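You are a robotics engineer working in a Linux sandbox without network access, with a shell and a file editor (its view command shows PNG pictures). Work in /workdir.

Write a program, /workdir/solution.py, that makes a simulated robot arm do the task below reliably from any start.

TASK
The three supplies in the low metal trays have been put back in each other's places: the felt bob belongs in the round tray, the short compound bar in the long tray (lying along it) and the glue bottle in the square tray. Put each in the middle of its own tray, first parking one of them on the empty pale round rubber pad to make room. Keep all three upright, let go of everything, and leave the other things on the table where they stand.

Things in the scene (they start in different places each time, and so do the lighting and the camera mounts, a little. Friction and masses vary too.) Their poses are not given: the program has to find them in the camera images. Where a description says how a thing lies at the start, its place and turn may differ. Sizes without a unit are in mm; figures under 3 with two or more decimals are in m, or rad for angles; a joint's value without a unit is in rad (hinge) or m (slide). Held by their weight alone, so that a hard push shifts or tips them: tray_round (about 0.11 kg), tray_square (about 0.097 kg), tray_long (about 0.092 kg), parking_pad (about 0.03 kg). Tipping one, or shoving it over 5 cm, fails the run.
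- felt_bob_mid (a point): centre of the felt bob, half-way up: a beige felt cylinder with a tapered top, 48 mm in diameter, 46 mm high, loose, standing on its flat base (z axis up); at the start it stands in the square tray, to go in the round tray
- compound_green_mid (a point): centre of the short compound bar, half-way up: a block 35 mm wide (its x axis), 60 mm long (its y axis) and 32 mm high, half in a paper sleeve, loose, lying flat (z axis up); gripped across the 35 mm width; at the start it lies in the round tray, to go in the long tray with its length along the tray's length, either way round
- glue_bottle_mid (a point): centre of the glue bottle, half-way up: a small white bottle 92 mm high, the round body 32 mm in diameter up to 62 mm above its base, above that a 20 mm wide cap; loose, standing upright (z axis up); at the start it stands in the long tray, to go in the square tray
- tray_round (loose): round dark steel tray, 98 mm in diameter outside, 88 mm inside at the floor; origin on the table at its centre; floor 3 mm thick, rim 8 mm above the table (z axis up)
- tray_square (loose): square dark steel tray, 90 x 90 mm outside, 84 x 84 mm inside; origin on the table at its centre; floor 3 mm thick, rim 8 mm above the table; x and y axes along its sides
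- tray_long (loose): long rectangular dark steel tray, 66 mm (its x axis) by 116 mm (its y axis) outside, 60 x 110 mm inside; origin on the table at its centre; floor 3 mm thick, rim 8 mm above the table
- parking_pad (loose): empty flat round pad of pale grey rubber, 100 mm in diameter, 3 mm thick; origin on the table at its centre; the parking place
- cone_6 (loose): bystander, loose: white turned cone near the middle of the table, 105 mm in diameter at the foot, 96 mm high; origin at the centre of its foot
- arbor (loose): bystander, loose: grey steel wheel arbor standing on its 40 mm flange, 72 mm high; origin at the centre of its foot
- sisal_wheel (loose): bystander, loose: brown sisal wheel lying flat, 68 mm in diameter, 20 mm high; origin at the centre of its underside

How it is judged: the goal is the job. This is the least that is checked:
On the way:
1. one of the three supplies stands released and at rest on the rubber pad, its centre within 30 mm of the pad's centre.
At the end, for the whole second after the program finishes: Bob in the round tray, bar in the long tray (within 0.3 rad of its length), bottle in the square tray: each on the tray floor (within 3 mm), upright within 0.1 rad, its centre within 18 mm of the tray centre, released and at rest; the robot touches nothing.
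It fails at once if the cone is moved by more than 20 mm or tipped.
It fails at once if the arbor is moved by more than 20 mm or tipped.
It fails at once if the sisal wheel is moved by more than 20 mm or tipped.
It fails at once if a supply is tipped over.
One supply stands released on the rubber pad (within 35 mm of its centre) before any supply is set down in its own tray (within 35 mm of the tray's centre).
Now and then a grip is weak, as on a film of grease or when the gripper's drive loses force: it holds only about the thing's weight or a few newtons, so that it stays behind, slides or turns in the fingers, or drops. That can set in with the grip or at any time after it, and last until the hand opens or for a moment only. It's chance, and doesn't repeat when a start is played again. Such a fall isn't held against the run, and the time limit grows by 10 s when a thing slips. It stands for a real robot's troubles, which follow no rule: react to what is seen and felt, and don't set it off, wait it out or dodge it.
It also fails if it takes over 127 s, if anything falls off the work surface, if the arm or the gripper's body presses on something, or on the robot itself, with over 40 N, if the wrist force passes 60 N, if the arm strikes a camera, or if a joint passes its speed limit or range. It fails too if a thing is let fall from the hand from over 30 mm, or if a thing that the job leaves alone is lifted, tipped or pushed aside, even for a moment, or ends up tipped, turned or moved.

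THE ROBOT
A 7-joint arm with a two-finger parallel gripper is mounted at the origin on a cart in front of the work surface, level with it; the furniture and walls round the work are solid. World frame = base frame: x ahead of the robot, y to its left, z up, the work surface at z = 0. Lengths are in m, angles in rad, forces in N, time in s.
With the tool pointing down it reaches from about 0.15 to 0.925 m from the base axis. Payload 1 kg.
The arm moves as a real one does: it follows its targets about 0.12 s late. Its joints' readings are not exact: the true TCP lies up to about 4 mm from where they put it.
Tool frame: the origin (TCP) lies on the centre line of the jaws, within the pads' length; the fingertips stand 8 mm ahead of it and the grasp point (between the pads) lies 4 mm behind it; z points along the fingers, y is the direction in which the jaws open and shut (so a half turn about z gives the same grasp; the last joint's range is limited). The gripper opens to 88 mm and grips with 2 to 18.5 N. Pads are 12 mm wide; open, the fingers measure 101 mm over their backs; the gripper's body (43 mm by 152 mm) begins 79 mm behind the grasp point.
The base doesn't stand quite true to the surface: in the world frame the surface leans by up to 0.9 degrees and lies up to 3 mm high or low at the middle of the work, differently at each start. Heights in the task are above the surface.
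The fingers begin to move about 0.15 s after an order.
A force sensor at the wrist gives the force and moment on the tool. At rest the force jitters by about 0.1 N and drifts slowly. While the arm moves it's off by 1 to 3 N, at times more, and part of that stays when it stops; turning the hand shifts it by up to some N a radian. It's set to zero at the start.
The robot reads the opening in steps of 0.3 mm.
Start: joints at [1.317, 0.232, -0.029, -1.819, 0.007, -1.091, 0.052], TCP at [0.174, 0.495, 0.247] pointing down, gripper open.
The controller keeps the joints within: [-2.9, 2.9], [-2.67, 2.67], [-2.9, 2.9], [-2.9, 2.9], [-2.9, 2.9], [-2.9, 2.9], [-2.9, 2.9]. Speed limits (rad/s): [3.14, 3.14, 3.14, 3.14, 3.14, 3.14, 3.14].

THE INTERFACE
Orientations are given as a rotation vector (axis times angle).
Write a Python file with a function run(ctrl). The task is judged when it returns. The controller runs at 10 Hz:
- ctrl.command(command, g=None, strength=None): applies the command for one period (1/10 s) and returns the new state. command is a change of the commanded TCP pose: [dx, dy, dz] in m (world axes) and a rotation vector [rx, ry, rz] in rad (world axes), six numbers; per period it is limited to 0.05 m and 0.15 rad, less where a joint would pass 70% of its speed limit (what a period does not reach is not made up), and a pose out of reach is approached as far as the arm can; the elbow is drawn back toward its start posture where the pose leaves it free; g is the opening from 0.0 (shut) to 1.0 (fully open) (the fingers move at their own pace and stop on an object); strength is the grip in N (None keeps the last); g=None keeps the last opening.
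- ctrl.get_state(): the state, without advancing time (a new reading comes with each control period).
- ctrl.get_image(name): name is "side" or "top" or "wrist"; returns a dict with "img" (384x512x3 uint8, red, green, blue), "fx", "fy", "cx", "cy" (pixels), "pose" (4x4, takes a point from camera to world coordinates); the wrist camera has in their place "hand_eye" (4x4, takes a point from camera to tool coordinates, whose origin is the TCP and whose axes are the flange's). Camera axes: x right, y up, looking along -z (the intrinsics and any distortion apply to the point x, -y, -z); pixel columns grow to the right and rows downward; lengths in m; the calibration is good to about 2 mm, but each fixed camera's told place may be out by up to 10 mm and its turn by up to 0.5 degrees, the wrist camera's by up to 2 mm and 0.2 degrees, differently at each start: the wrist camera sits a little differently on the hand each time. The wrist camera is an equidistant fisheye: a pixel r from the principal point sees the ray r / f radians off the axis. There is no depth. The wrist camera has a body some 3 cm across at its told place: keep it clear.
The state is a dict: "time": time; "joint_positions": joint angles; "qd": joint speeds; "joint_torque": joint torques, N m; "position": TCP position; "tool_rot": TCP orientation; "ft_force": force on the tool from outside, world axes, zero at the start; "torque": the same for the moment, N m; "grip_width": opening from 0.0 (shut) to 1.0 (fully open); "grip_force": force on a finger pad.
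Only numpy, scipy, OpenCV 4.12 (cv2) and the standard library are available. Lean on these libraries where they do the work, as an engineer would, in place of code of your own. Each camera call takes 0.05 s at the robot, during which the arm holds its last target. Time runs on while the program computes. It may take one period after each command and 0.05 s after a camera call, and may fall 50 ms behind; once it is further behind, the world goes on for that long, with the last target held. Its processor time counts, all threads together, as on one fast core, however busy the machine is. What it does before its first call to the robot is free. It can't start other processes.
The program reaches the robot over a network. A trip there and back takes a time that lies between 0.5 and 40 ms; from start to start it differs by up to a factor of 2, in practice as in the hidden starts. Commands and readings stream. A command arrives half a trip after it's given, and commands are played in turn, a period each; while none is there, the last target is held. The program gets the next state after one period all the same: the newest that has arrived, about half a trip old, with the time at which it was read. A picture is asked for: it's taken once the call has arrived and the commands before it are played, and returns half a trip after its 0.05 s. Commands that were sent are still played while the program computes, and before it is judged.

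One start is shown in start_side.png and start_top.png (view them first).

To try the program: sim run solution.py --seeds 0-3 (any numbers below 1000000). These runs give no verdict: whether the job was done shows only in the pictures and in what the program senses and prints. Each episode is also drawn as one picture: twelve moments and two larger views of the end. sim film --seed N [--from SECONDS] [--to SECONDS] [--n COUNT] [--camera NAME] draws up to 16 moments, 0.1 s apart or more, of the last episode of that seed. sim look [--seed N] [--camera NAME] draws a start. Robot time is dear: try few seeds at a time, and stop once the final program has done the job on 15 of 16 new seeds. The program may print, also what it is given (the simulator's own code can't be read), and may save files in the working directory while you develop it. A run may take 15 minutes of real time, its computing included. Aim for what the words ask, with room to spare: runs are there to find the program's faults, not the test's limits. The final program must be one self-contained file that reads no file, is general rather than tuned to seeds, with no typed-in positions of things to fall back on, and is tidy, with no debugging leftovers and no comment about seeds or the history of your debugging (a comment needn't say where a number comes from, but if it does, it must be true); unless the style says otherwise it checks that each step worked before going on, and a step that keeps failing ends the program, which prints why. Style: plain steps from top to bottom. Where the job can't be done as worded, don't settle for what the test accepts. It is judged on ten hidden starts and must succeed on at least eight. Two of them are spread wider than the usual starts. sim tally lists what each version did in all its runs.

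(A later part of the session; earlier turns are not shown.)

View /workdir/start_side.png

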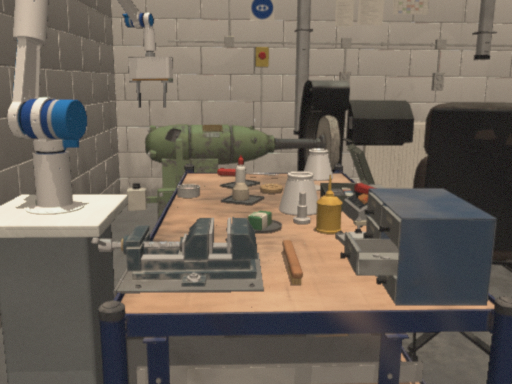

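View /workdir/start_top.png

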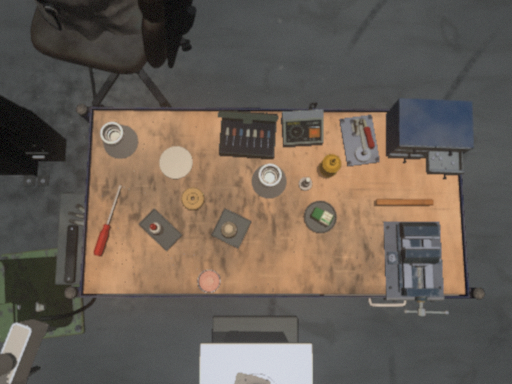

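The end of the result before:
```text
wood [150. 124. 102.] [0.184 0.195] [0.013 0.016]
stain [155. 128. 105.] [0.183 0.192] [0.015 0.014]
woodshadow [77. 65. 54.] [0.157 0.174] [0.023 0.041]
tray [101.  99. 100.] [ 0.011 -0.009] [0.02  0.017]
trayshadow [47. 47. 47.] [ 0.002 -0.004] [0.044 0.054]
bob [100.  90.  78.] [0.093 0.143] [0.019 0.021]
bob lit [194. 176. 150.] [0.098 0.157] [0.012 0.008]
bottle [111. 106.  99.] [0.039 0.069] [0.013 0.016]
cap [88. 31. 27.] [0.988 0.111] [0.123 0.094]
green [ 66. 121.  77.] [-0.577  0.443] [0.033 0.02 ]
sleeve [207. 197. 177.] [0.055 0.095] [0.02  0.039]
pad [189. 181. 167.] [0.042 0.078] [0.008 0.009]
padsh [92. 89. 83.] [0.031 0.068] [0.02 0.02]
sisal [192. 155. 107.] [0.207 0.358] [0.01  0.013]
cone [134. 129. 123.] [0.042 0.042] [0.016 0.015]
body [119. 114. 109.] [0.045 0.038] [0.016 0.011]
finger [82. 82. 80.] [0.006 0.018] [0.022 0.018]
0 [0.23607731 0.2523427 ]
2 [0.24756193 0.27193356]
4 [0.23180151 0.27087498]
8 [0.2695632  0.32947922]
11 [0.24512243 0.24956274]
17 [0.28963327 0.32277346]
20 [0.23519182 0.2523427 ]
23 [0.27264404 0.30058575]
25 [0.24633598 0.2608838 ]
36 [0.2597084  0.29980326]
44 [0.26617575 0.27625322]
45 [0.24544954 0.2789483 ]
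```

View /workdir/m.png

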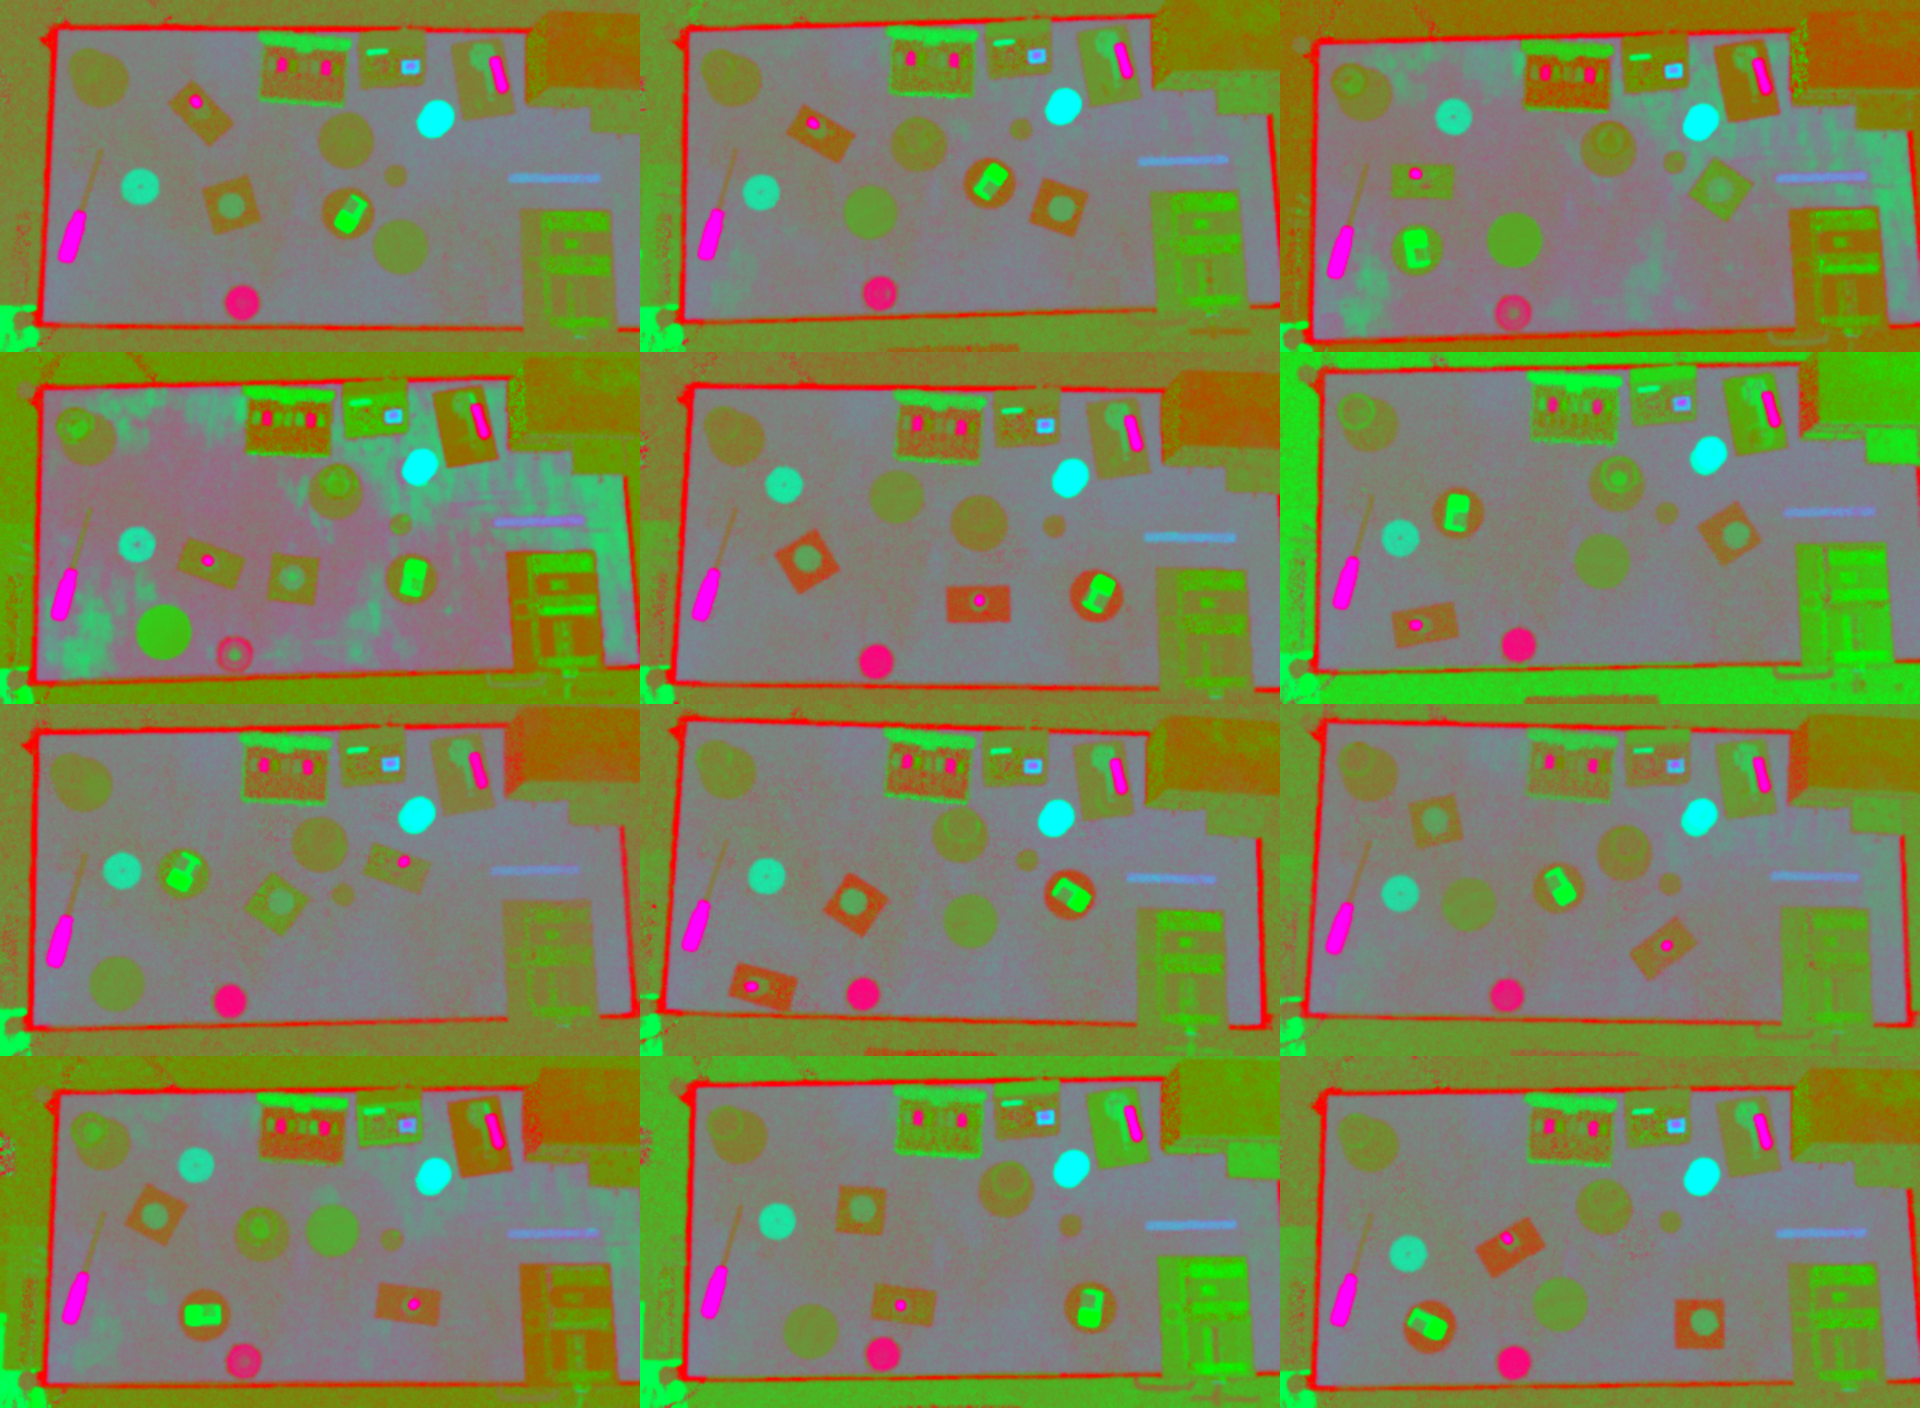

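```bash
cd /workdir; cat > vis.py <<'E'
import cv2
import numpy as np
from scipy import ndimage, optimize, sparse
from scipy.spatial.transform import Rotation

cv2.setNumThreads(1)

def ring(radius, z, count=36):
    angle = np.linspace(0, 2 * np.pi, count, endpoint=False)
    return np.c_[radius * np.cos(angle), radius * np.sin(angle), np.full(count, z)]

def lathe(*profile):
    return np.vstack([ring(radius, z) for radius, z in profile])

def block(width, length, height):
    return np.array([[x * width / 2, y * length / 2, z] for x in (-1, 1) for y in (-1, 1) for z in (0, height)])

SHAPE = {
    "round tray": lathe((0.047, 0), (0.049, 0.008)),
    "square tray": block(0.090, 0.090, 0.008),
    "long tray": block(0.066, 0.116, 0.008),
    "pad": lathe((0.050, 0), (0.050, 0.003)),
    "bob": lathe((0.024, 0), (0.024, 0.028), (0.012, 0.046)),
    "bar": block(0.035, 0.060, 0.032),
    "bottle": lathe((0.016, 0), (0.016, 0.058), (0.010, 0.080), (0.003, 0.092)),
}
SYMMETRY = {"square tray": np.pi / 2, "long tray": np.pi, "bar": np.pi}

def turn(yaw):
    return Rotation.from_euler("z", yaw)

def chroma(rgb):
    level = np.log(rgb.astype(np.float32) + 4)
    red, yellow = level[..., 0] - level[..., 1], level[..., 1] - level[..., 2]
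    red = np.where(rgb[..., 0] > 248, np.maximum(red, 0.85 * yellow), red)
    return np.dstack([red, yellow])

def plan_view(shot, corner, size, cell, z):
    x, y = np.meshgrid(*(corner[i] + cell * np.arange(size[i]) for i in (0, 1)))
    ray = (np.dstack([x, y, np.full_like(x, z)]) - shot["pose"][:3, 3]) @ shot["pose"][:3, :3]
    scale = 1 / -ray[..., 2]
    if "hand_eye" in shot:
        off_axis = np.hypot(ray[..., 0], ray[..., 1]) + 1e-9
        scale = np.arctan2(off_axis, -ray[..., 2]) / off_axis
    u = shot["cx"] + shot["fx"] * scale * ray[..., 0]
    v = shot["cy"] - shot["fy"] * scale * ray[..., 1]
    return cv2.remap(shot["img"], u.astype(np.float32), v.astype(np.float32), cv2.INTER_LINEAR)

CELL=0.002; CORNER=np.array([0.15,-0.7]); SIZE=(400,700)

def footprint(name, yaw, half=40):
    """Signed distance"""
    mask = np.zeros((2 * half + 1,) * 2, np.uint8)
    corners = turn(yaw).apply(SHAPE[name])[:, :2] / CELL + half
    cv2.fillConvexPoly(mask, cv2.convexHull(np.round(16 * corners).astype(np.int32)), 1, shift=4)
    return CELL * (ndimage.distance_transform_edt(1 - mask) - ndimage.distance_transform_edt(mask))

def mean_over(image, mask):
    return cv2.filter2D(image.astype(np.float32), -1, (mask / mask.sum()).astype(np.float32))

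def survey(shot):
    rgb = cv2.GaussianBlur(plan_view(shot, CORNER, SIZE, CELL, 0.005), (0, 0), 1)
    tint = chroma(rgb)
    tint -= np.median(tint[tint.min(axis=2) > 0.13], axis=0)
    wood = np.linalg.norm(tint, axis=2) < 0.09
    light = rgb[..., 1] / np.median(rgb[wood][:, 1])
    grey = (tint.sum(axis=2) < -0.2)
    dark, pale = grey & (light < 0.95), grey & (light > 0.95)
    clue = {"round tray": (tint[..., 0] < -0.55)&(tint[...,1]>-0.05), "long tray": tint[..., 0] > 0.4}
    found = {};dbg={}
    for name in ("round tray", "square tray", "long tray", "pad"):
        best = None
        yaws = np.arange(0, SYMMETRY.get(name, 0.01), np.pi/18)
        sc=[]
        for yaw in yaws:
            depth = footprint(name, yaw)
            inside = mean_over(pale, depth < -0.003) if name == "pad" else mean_over(dark, (depth < -0.003) & (depth > -0.014))
            sc.append(inside * mean_over(wood, (depth > 0.003) & (depth < 0.010)))
        sc=np.array(sc)
        if name in clue:
            sc*=0.5+0.5*ndimage.maximum_filter(clue[name],31)
        k,r,c=np.unravel_index(sc.argmax(),sc.shape)
        found[name]=np.r_[CORNER+CELL*np.array([c,r]),0,yaws[k]]
        m=sc.max(0);b=m[r,c];m[max(r-25,0):r+25,max(c-25,0):c+25]=0
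        dbg[name]=(round(float(b),2),round(float(m.max()),2))
    return found,wood,dbg,rgb
E
cat > t2.py <<'E'
from vis import *
import pickle,time
o=pickle.load(open('d/p0.pkl','rb'))['top']
out=[]
for i in range(46):
    o['img']=cv2.imread(f'tops/{i}.png')[...,::-1].copy()
    t=time.process_time();f,wood,dbg,rgb=survey(o);print(i,dbg,round(time.process_time()-t,2))
    v=rgb[...,::-1].copy();v[wood]=v[wood]//4
    for (n,p),col in zip(f.items(),[(0,255,0),(255,255,0),(0,0,255),(255,0,255)]):
        q=(turn(p[3]).apply(SHAPE[n])[:,:2]+p[:2]-CORNER)/CELL
        cv2.polylines(v,[cv2.convexHull(q.round().astype('i4'))],True,col,2)
    out.append(cv2.resize(np.ascontiguousarray(v.transpose(1,0,2)[::-1,::-1][30:350,70:630]),None,fx=.6,fy=.6,interpolation=cv2.INTER_AREA))
out+=out[:2]
cv2.imwrite('m.png',np.vstack([np.hstack(out[k:k+6]) for k in range(0,48,6)]))
E
python3 t2.py
```

View /workdir/m.png

```text
0 {'round tray': (1.0, 0.34), 'square tray': (0.98, 0.74), 'long tray': (0.96, 0.29), 'pad': (1.0, 0.78)} 0.66
1 {'round tray': (0.96, 0.34), 'square tray': (1.0, 0.72), 'long tray': (0.89, 0.47), 'pad': (0.99, 0.5)} 0.64
2 {'round tray': (1.0, 0.34), 'square tray': (0.99, 0.73), 'long tray': (1.0, 0.52), 'pad': (1.0, 0.5)} 0.64
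3 {'round tray': (0.99, 0.34), 'square tray': (0.95, 0.73), 'long tray': (0.95, 0.5), 'pad': (1.0, 0.59)} 0.66
4 {'round tray': (0.98, 0.35), 'square tray': (0.96, 0.73), 'long tray': (0.97, 0.5), 'pad': (0.97, 0.49)} 0.66
5 {'round tray': (0.93, 0.34), 'square tray': (0.93, 0.69), 'long tray': (0.95, 0.5), 'pad': (1.0, 0.52)} 0.67
6 {'round tray': (0.89, 0.34), 'square tray': (0.95, 0.67), 'long tray': (1.0, 0.48), 'pad': (1.0, 0.5)} 0.67
7 {'round tray': (0.99, 0.34), 'square tray': (1.0, 0.73), 'long tray': (0.94, 0.47), 'pad': (0.97, 0.44)} 0.67
8 {'round tray': (0.92, 0.34), 'square tray': (0.95, 0.68), 'long tray': (1.0, 0.48), 'pad': (1.0, 0.48)} 0.67
9 {'round tray': (0.99, 0.35), 'square tray': (0.99, 0.72), 'long tray': (0.98, 0.38), 'pad': (1.0, 0.45)} 0.66
10 {'round tray': (0.98, 0.35), 'square tray': (0.97, 0.71), 'long tray': (0.94, 0.38), 'pad': (0.99, 0.84)} 0.68
11 {'round tray': (0.99, 0.31), 'square tray': (0.98, 0.76), 'long tray': (1.0, 0.53), 'pad': (1.0, 0.47)} 0.7
12 {'round tray': (0.91, 0.34), 'square tray': (0.98, 0.67), 'long tray': (0.84, 0.55), 'pad': (0.96, 0.49)} 0.68
13 {'round tray': (0.98, 0.34), 'square tray': (0.99, 0.73), 'long tray': (1.0, 0.26), 'pad': (1.0, 0.59)} 0.7
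14 {'round tray': (1.0, 0.34), 'square tray': (0.99, 0.74), 'long tray': (0.99, 0.27), 'pad': (1.0, 0.72)} 0.68
15 {'round tray': (0.98, 0.33), 'square tray': (0.93, 0.72), 'long tray': (0.99, 0.5), 'pad': (0.98, 0.46)} 0.7
16 {'round tray': (0.92, 0.35), 'square tray': (0.95, 0.69), 'long tray': (0.96, 0.44), 'pad': (1.0, 0.46)} 0.71
17 {'round tray': (1.0, 0.34), 'square tray': (0.99, 0.75), 'long tray': (0.99, 0.42), 'pad': (1.0, 0.45)} 0.72
18 {'round tray': (0.97, 0.35), 'square tray': (0.95, 0.71), 'long tray': (0.95, 0.53), 'pad': (1.0, 0.83)} 0.76
19 {'round tray': (0.85, 0.35), 'square tray': (0.91, 0.62), 'long tray': (0.79, 0.31), 'pad': (0.91, 0.56)} 0.79
20 {'round tray': (0.98, 0.33), 'square tray': (0.98, 0.73), 'long tray': (0.84, 0.46), 'pad': (1.0, 0.58)} 0.8
21 {'round tray': (0.87, 0.34), 'square tray': (1.0, 0.65), 'long tray': (0.91, 0.4), 'pad': (0.99, 0.47)} 0.78
22 {'round tray': (1.0, 0.35), 'square tray': (0.97, 0.74), 'long tray': (0.98, 0.48), 'pad': (1.0, 0.53)} 0.83
23 {'round tray': (0.97, 0.33), 'square tray': (0.96, 0.73), 'long tray': (0.81, 0.43), 'pad': (1.0, 0.64)} 0.82
24 {'round tray': (0.99, 0.36), 'square tray': (0.99, 0.73), 'long tray': (0.98, 0.52), 'pad': (1.0, 0.41)} 0.83
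25 {'round tray': (0.95, 0.34), 'square tray': (0.98, 0.72), 'long tray': (0.92, 0.27), 'pad': (0.99, 0.5)} 0.76
26 {'round tray': (0.95, 0.35), 'square tray': (0.92, 0.69), 'long tray': (0.92, 0.27), 'pad': (0.99, 0.71)} 0.79
27 {'round tray': (0.92, 0.35), 'square tray': (0.91, 0.69), 'long tray': (1.0, 0.55), 'pad': (1.0, 0.51)} 0.82
28 {'round tray': (0.99, 0.33), 'square tray': (0.97, 0.72), 'long tray': (1.0, 0.35), 'pad': (0.97, 0.41)} 0.86
29 {'round tray': (0.96, 0.34), 'square tray': (0.92, 0.7), 'long tray': (0.99, 0.26), 'pad': (1.0, 0.75)} 0.89
30 {'round tray': (0.94, 0.34), 'square tray': (0.97, 0.68), 'long tray': (0.95, 0.58), 'pad': (1.0, 0.52)} 0.83
31 {'round tray': (0.95, 0.35), 'square tray': (0.96, 0.7), 'long tray': (0.95, 0.53), 'pad': (0.98, 0.37)} 0.83
32 {'round tray': (0.95, 0.34), 'square tray': (1.0, 0.7), 'long tray': (0.92, 0.5), 'pad': (1.0, 0.5)} 0.85
33 {'round tray': (0.99, 0.35), 'square tray': (0.97, 0.74), 'long tray': (0.99, 0.48), 'pad': (1.0, 0.57)} 0.83
34 {'round tray': (0.98, 0.33), 'square tray': (1.0, 0.72), 'long tray': (0.97, 0.37), 'pad': (1.0, 0.5)} 0.78
35 {'round tray': (0.99, 0.34), 'square tray': (0.99, 0.73), 'long tray': (1.0, 0.26), 'pad': (1.0, 0.69)} 0.78
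36 {'round tray': (1.0, 0.33), 'square tray': (0.98, 0.73), 'long tray': (0.96, 0.46), 'pad': (1.0, 0.47)} 0.81
37 {'round tray': (0.99, 0.34), 'square tray': (0.99, 0.73), 'long tray': (0.94, 0.35), 'pad': (0.99, 0.53)} 0.78
38 {'round tray': (0.98, 0.34), 'square tray': (0.93, 0.73), 'long tray': (1.0, 0.44), 'pad': (1.0, 0.48)} 0.75
39 {'round tray': (1.0, 0.35), 'square tray': (0.95, 0.73), 'long tray': (0.93, 0.42), 'pad': (0.93, 0.47)} 0.73
40 {'round tray': (1.0, 0.34), 'square tray': (0.99, 0.74), 'long tray': (0.98, 0.26), 'pad': (0.98, 0.5)} 0.75
41 {'round tray': (0.95, 0.35), 'square tray': (0.94, 0.7), 'long tray': (0.94, 0.28), 'pad': (1.0, 0.52)} 0.79
42 {'round tray': (1.0, 0.34), 'square tray': (1.0, 0.74), 'long tray': (0.95, 0.36), 'pad': (1.0, 0.4)} 0.79
43 {'round tray': (1.0, 0.34), 'square tray': (0.98, 0.74), 'long tray': (0.92, 0.33), 'pad': (1.0, 0.56)} 0.79
44 {'round tray': (0.99, 0.35), 'square tray': (0.91, 0.73), 'long tray': (0.97, 0.51), 'pad': (1.0, 0.45)} 0.79
45 {'round tray': (0.97, 0.35), 'square tray': (0.99, 0.71), 'long tray': (0.91, 0.51), 'pad': (1.0, 0.47)} 0.8
```

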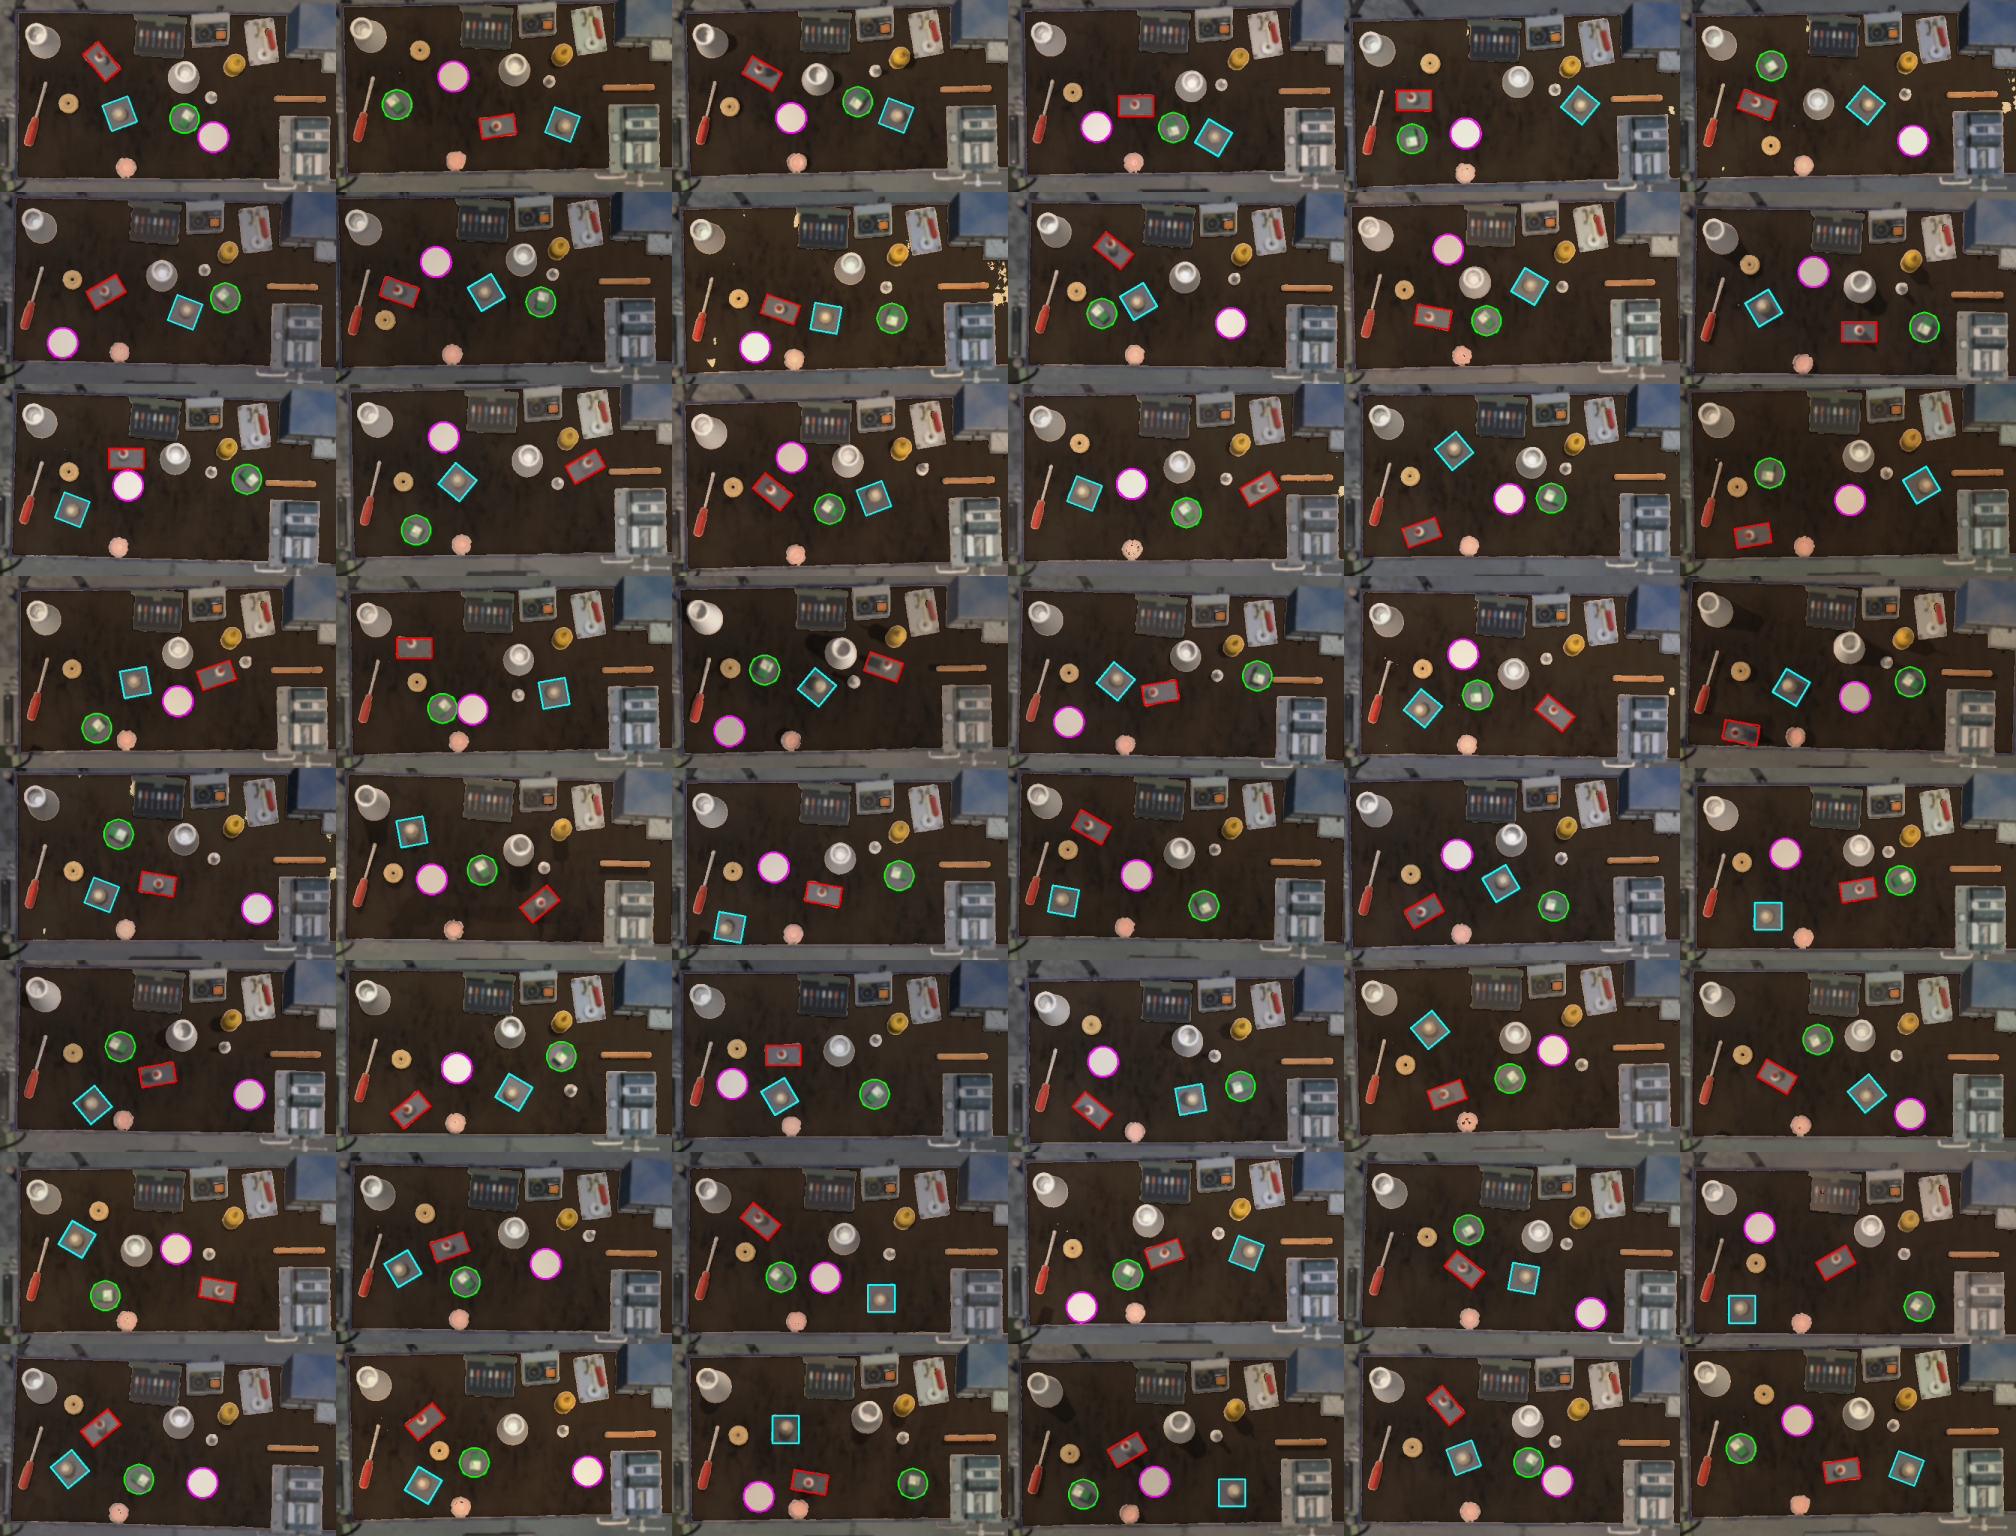

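```bash
cd /workdir; cat >> vis.py <<'E'

def outline(shot, name, pose, z):
    eye = shot["pose"][:3, 3]
    ray = turn(pose[3]).apply(SHAPE[name]) + pose[:3] - eye
    flat = eye[:2] + ray[:, :2] * (z - eye[2]) / ray[:, 2:]
    corners = flat[cv2.convexHull((1000 * flat).astype(np.float32), returnPoints=False)[:, 0]]
    sides = np.roll(corners, -1, axis=0) - corners
    lengths = np.linalg.norm(sides, axis=1)
    return corners, np.c_[sides[:, 1], -sides[:, 0]] / lengths[:, None], lengths

def outline_points(shot, name, pose, z, count=72):
    corners, normals, lengths = outline(shot, name, pose, z)
    ends = np.cumsum(lengths)
    along = (np.arange(count) + 0.5) * ends[-1] / count
    side = np.searchsorted(ends, along)
    normals = normals[side]
    return corners[side] + (along - ends[side] + lengths[side])[:, None] * normals[:, ::-1] * [-1, 1], normals

MM=0.001
def locate(shot, name, guess, reach, yaws=(0,), free=(0,1)):
    z = guess[2] + SHAPE[name][:, 2].max() / 2
    half = round(reach / MM) + 90
    corner = guess[:2] - half * MM
    rgb = plan_view(shot, corner, (2 * half + 1,) * 2, MM, z)
    tint = chroma(cv2.GaussianBlur(rgb,(0,0),0.6))
    tint = cv2.GaussianBlur(tint,(0,0),1.0)
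    gy, gx = np.gradient(tint, axis=(0, 1))
    tensor = np.dstack([(gx * gx).sum(2), (gx * gy).sum(2), (gy * gy).sum(2)])
    soft = cv2.GaussianBlur(tensor / (tensor[..., :1] + tensor[..., 2:] + 0.015**2), (0, 0), 1)
    span = round(reach / MM)
    votes = np.zeros((len(yaws), 2 * span + 1, 2 * span + 1))
    for vote, yaw in zip(votes, yaws):
        points, normals = outline_points(shot, name, guess + [0, 0, 0, yaw], z)
        for (col, row), (nx, ny) in zip(np.round((points - corner) / MM).astype(int) - span, normals):
            vote += soft[row:row + 2 * span + 1, col:col + 2 * span + 1] @ [nx * nx - 0.5*ny*ny, 3 * nx * ny, ny * ny-0.5*nx*nx]
    k, row, col = np.unravel_index(votes.argmax(), votes.shape)
    eye = shot["pose"][:3, 3]
    pose = guess + [(col - span) * MM, (row - span) * MM, 0, yaws[k]]
    free=list(free)
    for width in (4, 2.5, 2):
        points, normals = outline_points(shot, name, pose, z)
        steps = np.arange(-width, width + 0.01, 0.1)
        probe = ((points[:, None] - corner) / MM + steps[:, None] * normals[:, None]).astype(np.float32)
        t = cv2.remap(tensor, probe, None, cv2.INTER_CUBIC)
        nx,ny=normals.T
        strength = np.sqrt(np.maximum(np.einsum("psk,pk->ps", t, np.c_[nx*nx,2*nx*ny,ny*ny]),0))
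        peak = strength.argmax(1)
        sharp = (strength.max(1) > 0.012) & (peak > 0) & (peak < len(steps) - 1)
        edges = (points + MM * steps[peak, None] * normals)[sharp]
        def misfit(change):
            trial = pose.copy(); trial[free] += change
            corners, normals, _ = outline(shot, name, trial, z)
            return (edges @ normals.T - (corners * normals).sum(1)).max(1) / MM
        fit = optimize.least_squares(misfit, np.zeros(len(free)), loss="cauchy", f_scale=0.5, x_scale=np.array([MM,MM,MM,0.03])[free], jac='2-point', max_nfev=10)
        pose[free] += fit.x
    return pose, (abs(fit.fun) < 1).sum() / len(points), (rgb,corner,z,edges,votes.max()/72,np.median(abs(fit.fun)))

def wpose(im,s):
    T=np.eye(4);T[:3,:3]=Rotation.from_rotvec(s['tool_rot']).as_matrix();T[:3,3]=s['position'];im['pose']=T@im['hand_eye'];return im
def draw(shot,name,pose,dbg):
    rgb,corner,z,edges=dbg[:4];S=3
    v=cv2.resize(rgb[...,::-1],None,fx=S,fy=S,interpolation=cv2.INTER_CUBIC)
    f=lambda p:(((p-corner)/MM+.5)*S-.5).round().astype('i4')
    cv2.polylines(v,[f(outline(shot,name,pose,z)[0])],True,(255,255,0),1)
    for e in f(edges): cv2.circle(v,tuple(map(int,e)),1,(255,0,255),-1)
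    c=f(pose[None,:2])[0];h=65*S
    return cv2.getRectSubPix(v,(2*h,2*h),(float(c[0]),float(c[1])))
E
cat > t3.py <<'E'
from vis import *
import pickle,time
np.set_printoptions(precision=4,suppress=True,linewidth=200)
s,l=pickle.load(open('d/p1.pkl','rb'))
f=survey(pickle.load(open('d/p0.pkl','rb'))['top'])[0];print(f)
out=[]
for k,tray,sup in [(0,'long tray','bottle'),(1,'long tray','bottle'),(2,'square tray','bob'),(3,'square tray','bob'),(4,'round tray','bar'),(5,'round tray','bar'),(7,'round tray','bar'),(6,'pad',None),(7,'pad',None),(5,'square tray','bob')]:
    sh=wpose(*s[k]);t=time.process_time()
    p,q,d=locate(sh,tray,f[tray],.03,(-.1,0,.1) if tray in SYMMETRY else (0,),(0,1,2,3) if tray in SYMMETRY else (0,1,2));print(k,tray,p,round(q,2),np.array(d[4:]),round(time.process_time()-t,3));out.append(draw(sh,tray,p,d))
    if sup:
        p,q,d=locate(sh,sup,p+[0,0,.003,0],.025,np.arange(0,np.pi,.15) if sup=='bar' else (0,),(0,1,3) if sup=='bar' else (0,1));print('    ',sup,p,round(q,2),np.array(d[4:]));out.append(draw(sh,sup,p,d))
out+=out[:2]
cv2.imwrite('m.png',np.vstack([np.hstack(out[k:k+5]) for k in range(0,20,5)]))
E
python3 t3.py
```

View /workdir/m.png

```text
{'round tray': array([ 0.494, -0.056,  0.   ,  0.   ]), 'square tray': array([0.51  , 0.16  , 0.    , 0.3491]), 'long tray': array([0.684 , 0.22  , 0.    , 2.2689]), 'pad': array([ 0.432, -0.152,  0.   ,  0.   ])}
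0 long tray [0.6759 0.2233 0.0032 2.3375] 1.0 [0.789  0.1025] 0.02
     bottle [0.6814 0.2232 0.0062 2.3375] 0.53 [0.5893 0.4697]
1 long tray [0.6757 0.223  0.0034 2.3381] 1.0 [0.7803 0.09  ] 0.018
     bottle [0.6796 0.2223 0.0064 2.3381] 0.61 [0.5353 0.6035]
2 square tray [0.5034 0.1627 0.0034 0.2965] 1.0 [0.7061 0.0934] 0.019
     bob [0.5009 0.1612 0.0064 0.2965] 0.72 [0.7714 0.6237]
3 square tray [0.5034 0.1625 0.0029 0.2977] 1.0 [0.713  0.0988] 0.019
     bob [0.5012 0.1605 0.0059 0.2977] 0.69 [0.762  0.6272]
4 round tray [ 0.4904 -0.0531 -0.0002  0.    ] 1.0 [0.9091 0.1026] 0.014
     bar [ 0.4873 -0.0589  0.0028  1.0685] 0.65 [0.7257 0.4457]
5 round tray [ 0.4906 -0.0532  0.0008  0.    ] 0.97 [0.9008 0.1104] 0.015
     bar [ 0.4857 -0.0577  0.0038  1.0926] 0.51 [0.6773 0.4318]
7 round tray [ 0.4925 -0.0544  0.0029  0.    ] 1.0 [0.8853 0.2003] 0.014
     bar [ 0.4879 -0.0569  0.0059  0.8967] 0.43 [0.5305 0.6572]
6 pad [ 0.4308 -0.1509  0.0027  0.    ] 1.0 [0.8626 0.098 ] 0.014
7 pad [ 0.4307 -0.151   0.002   0.    ] 1.0 [0.8608 0.0978] 0.015
5 square tray [0.5067 0.163  0.0051 0.2972] 0.93 [0.6121 0.1028] 0.018
     bob [0.5034 0.1631 0.0081 0.2972] 0.51 [0.578  0.3246]
```

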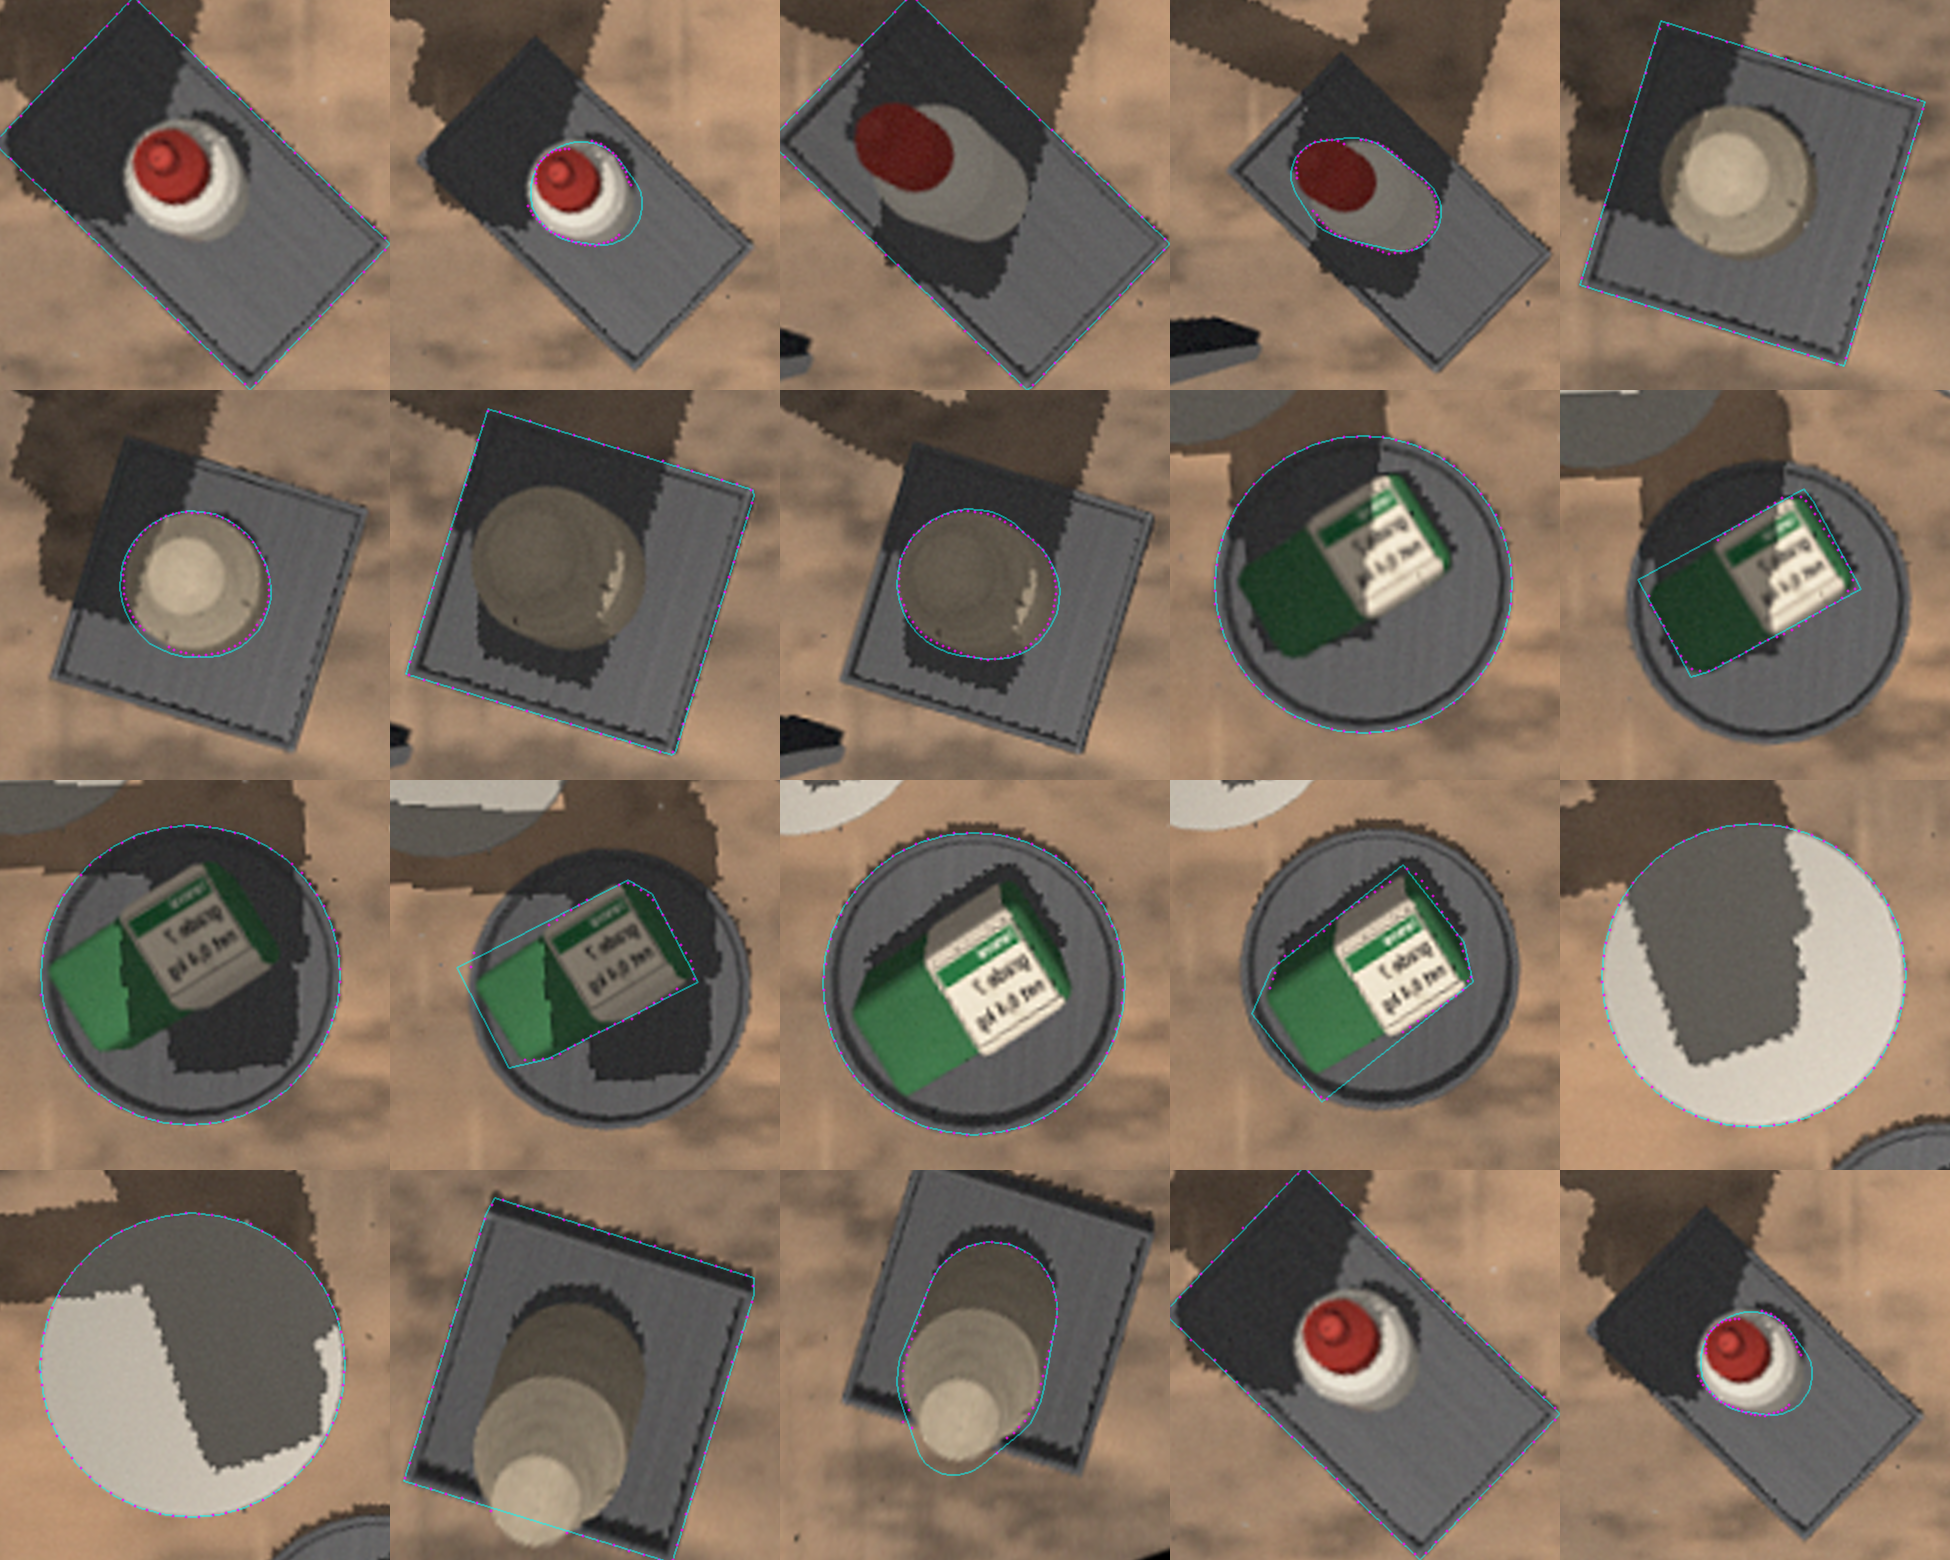

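```bash
cd /workdir; cat > t4.py <<'E'
from vis import *
import vis,pickle,time
np.set_printoptions(precision=4,suppress=True,linewidth=200)
s,l=pickle.load(open('d/p1.pkl','rb'))
f=survey(pickle.load(open('d/p0.pkl','rb'))['top'])[0]
def rbox(w,l,h,c):
    return np.vstack([block(w,l-2*c,h-2*c)+[0,0,c],block(w-2*c,l,h-2*c)+[0,0,c],block(w-2*c,l-2*c,h)])
M={'bob':(lambda p:lathe((p[0],0),(p[0],p[1]),(p[2],p[3])),[23.4,28,11,45],'square tray',[0,2,3,4,5,6]),
 'bar':(lambda p:rbox(*p),[34,58,31,1.5],'round tray',[2,4,5,6,7]),
 'bottle':(lambda p:lathe((p[0],p[1]),(p[0],p[2]),(.003,p[3])),[9.5,64,78,91],'long tray',[0,1,4])}
out=[]
for n,(mk,p,tray,ks) in M.items():
    p=np.array(p,float)
    shots=[wpose(*s[k]) for k in ks]
    G=[locate(sh,tray,f[tray],.03,(-.1,0,.1) if tray in SYMMETRY else (0,),(0,1,2,3) if tray in SYMMETRY else (0,1,2))[0]+[0,0,.003,0] for sh in shots]
    for it in range(4):
        SHAPE[n]=mk(p/1000)
        R=[locate(sh,n,g,.02,np.arange(0,np.pi,.1) if n=='bar' else (0,),(0,1,3) if n=='bar' else (0,1)) for sh,g in zip(shots,G)]
        def res(x):
            SHAPE[n]=mk(x[:4]/1000);o=[(x[:4]-p)*.3]
            for i,(sh,(po,q,d)) in enumerate(zip(shots,R)):
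                c,nn,_=outline(sh,n,po+[x[4+3*i]/1000,x[5+3*i]/1000,0,x[6+3*i]/30],d[2]);o.append((d[3]@nn.T-(c*nn).sum(1)).max(1)*1000)
            return np.concatenate(o+[x[4:]*.1])
        p=optimize.least_squares(res,np.r_[p,np.zeros(3*len(ks))],loss='cauchy',f_scale=.5).x[:4]
    print(n,p)
    for sh,g,(po,q,d) in zip(shots,G,R): print((po-g)[:2],po[3],round(q,2),np.array(d[4:]));out.append(draw(sh,n,po,d))
out+=out[:1]
cv2.imwrite('m.png',np.vstack([np.hstack(out[k:k+5]) for k in range(0,15,5)]))
E
python3 t4.py
```

View /workdir/m.png

```text
bob [23.3382 26.934  13.648  41.238 ]
[-0.0037 -0.0027] 0.29510110946043444 0.88 [0.7325 0.3357]
[-0.0024 -0.0022] 0.29654820792607156 1.0 [0.821  0.1038]
[-0.0028 -0.0026] 0.29768235004772936 0.96 [0.7943 0.2967]
[-0.0027 -0.0011] 0.29696448573024076 1.0 [0.8061 0.3004]
[-0.0031 -0.0008] 0.29716561697722294 0.97 [0.7362 0.3501]
[-0.0024 -0.0004] 0.2938668609790532 0.99 [0.72  0.215]
bar [35.9635 60.3048 28.8238  3.7329]
[-0.0035 -0.005 ] 1.0538261434729796 0.85 [0.8153 0.4393]
[-0.003  -0.0045] 0.9678685926410121 0.78 [0.8056 0.3883]
[-0.0036 -0.0039] 0.9838478584123859 0.61 [0.7884 0.1991]
[-0.0028 -0.0033] 0.9731314443860143 0.85 [0.794  0.3033]
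[-0.003 -0.003] 0.974246341975356 0.75 [0.7709 0.2952]
bottle [ 8.7263 66.221  80.3729 93.8279]
[ 0.0037 -0.0022] 2.3374609042880303 1.0 [0.9574 0.1028]
[ 0.0041 -0.002 ] 2.3380849777923554 1.0 [0.9484 0.2949]
[ 0.0022 -0.0044] 2.338812651672186 0.75 [0.7883 0.1118]
```

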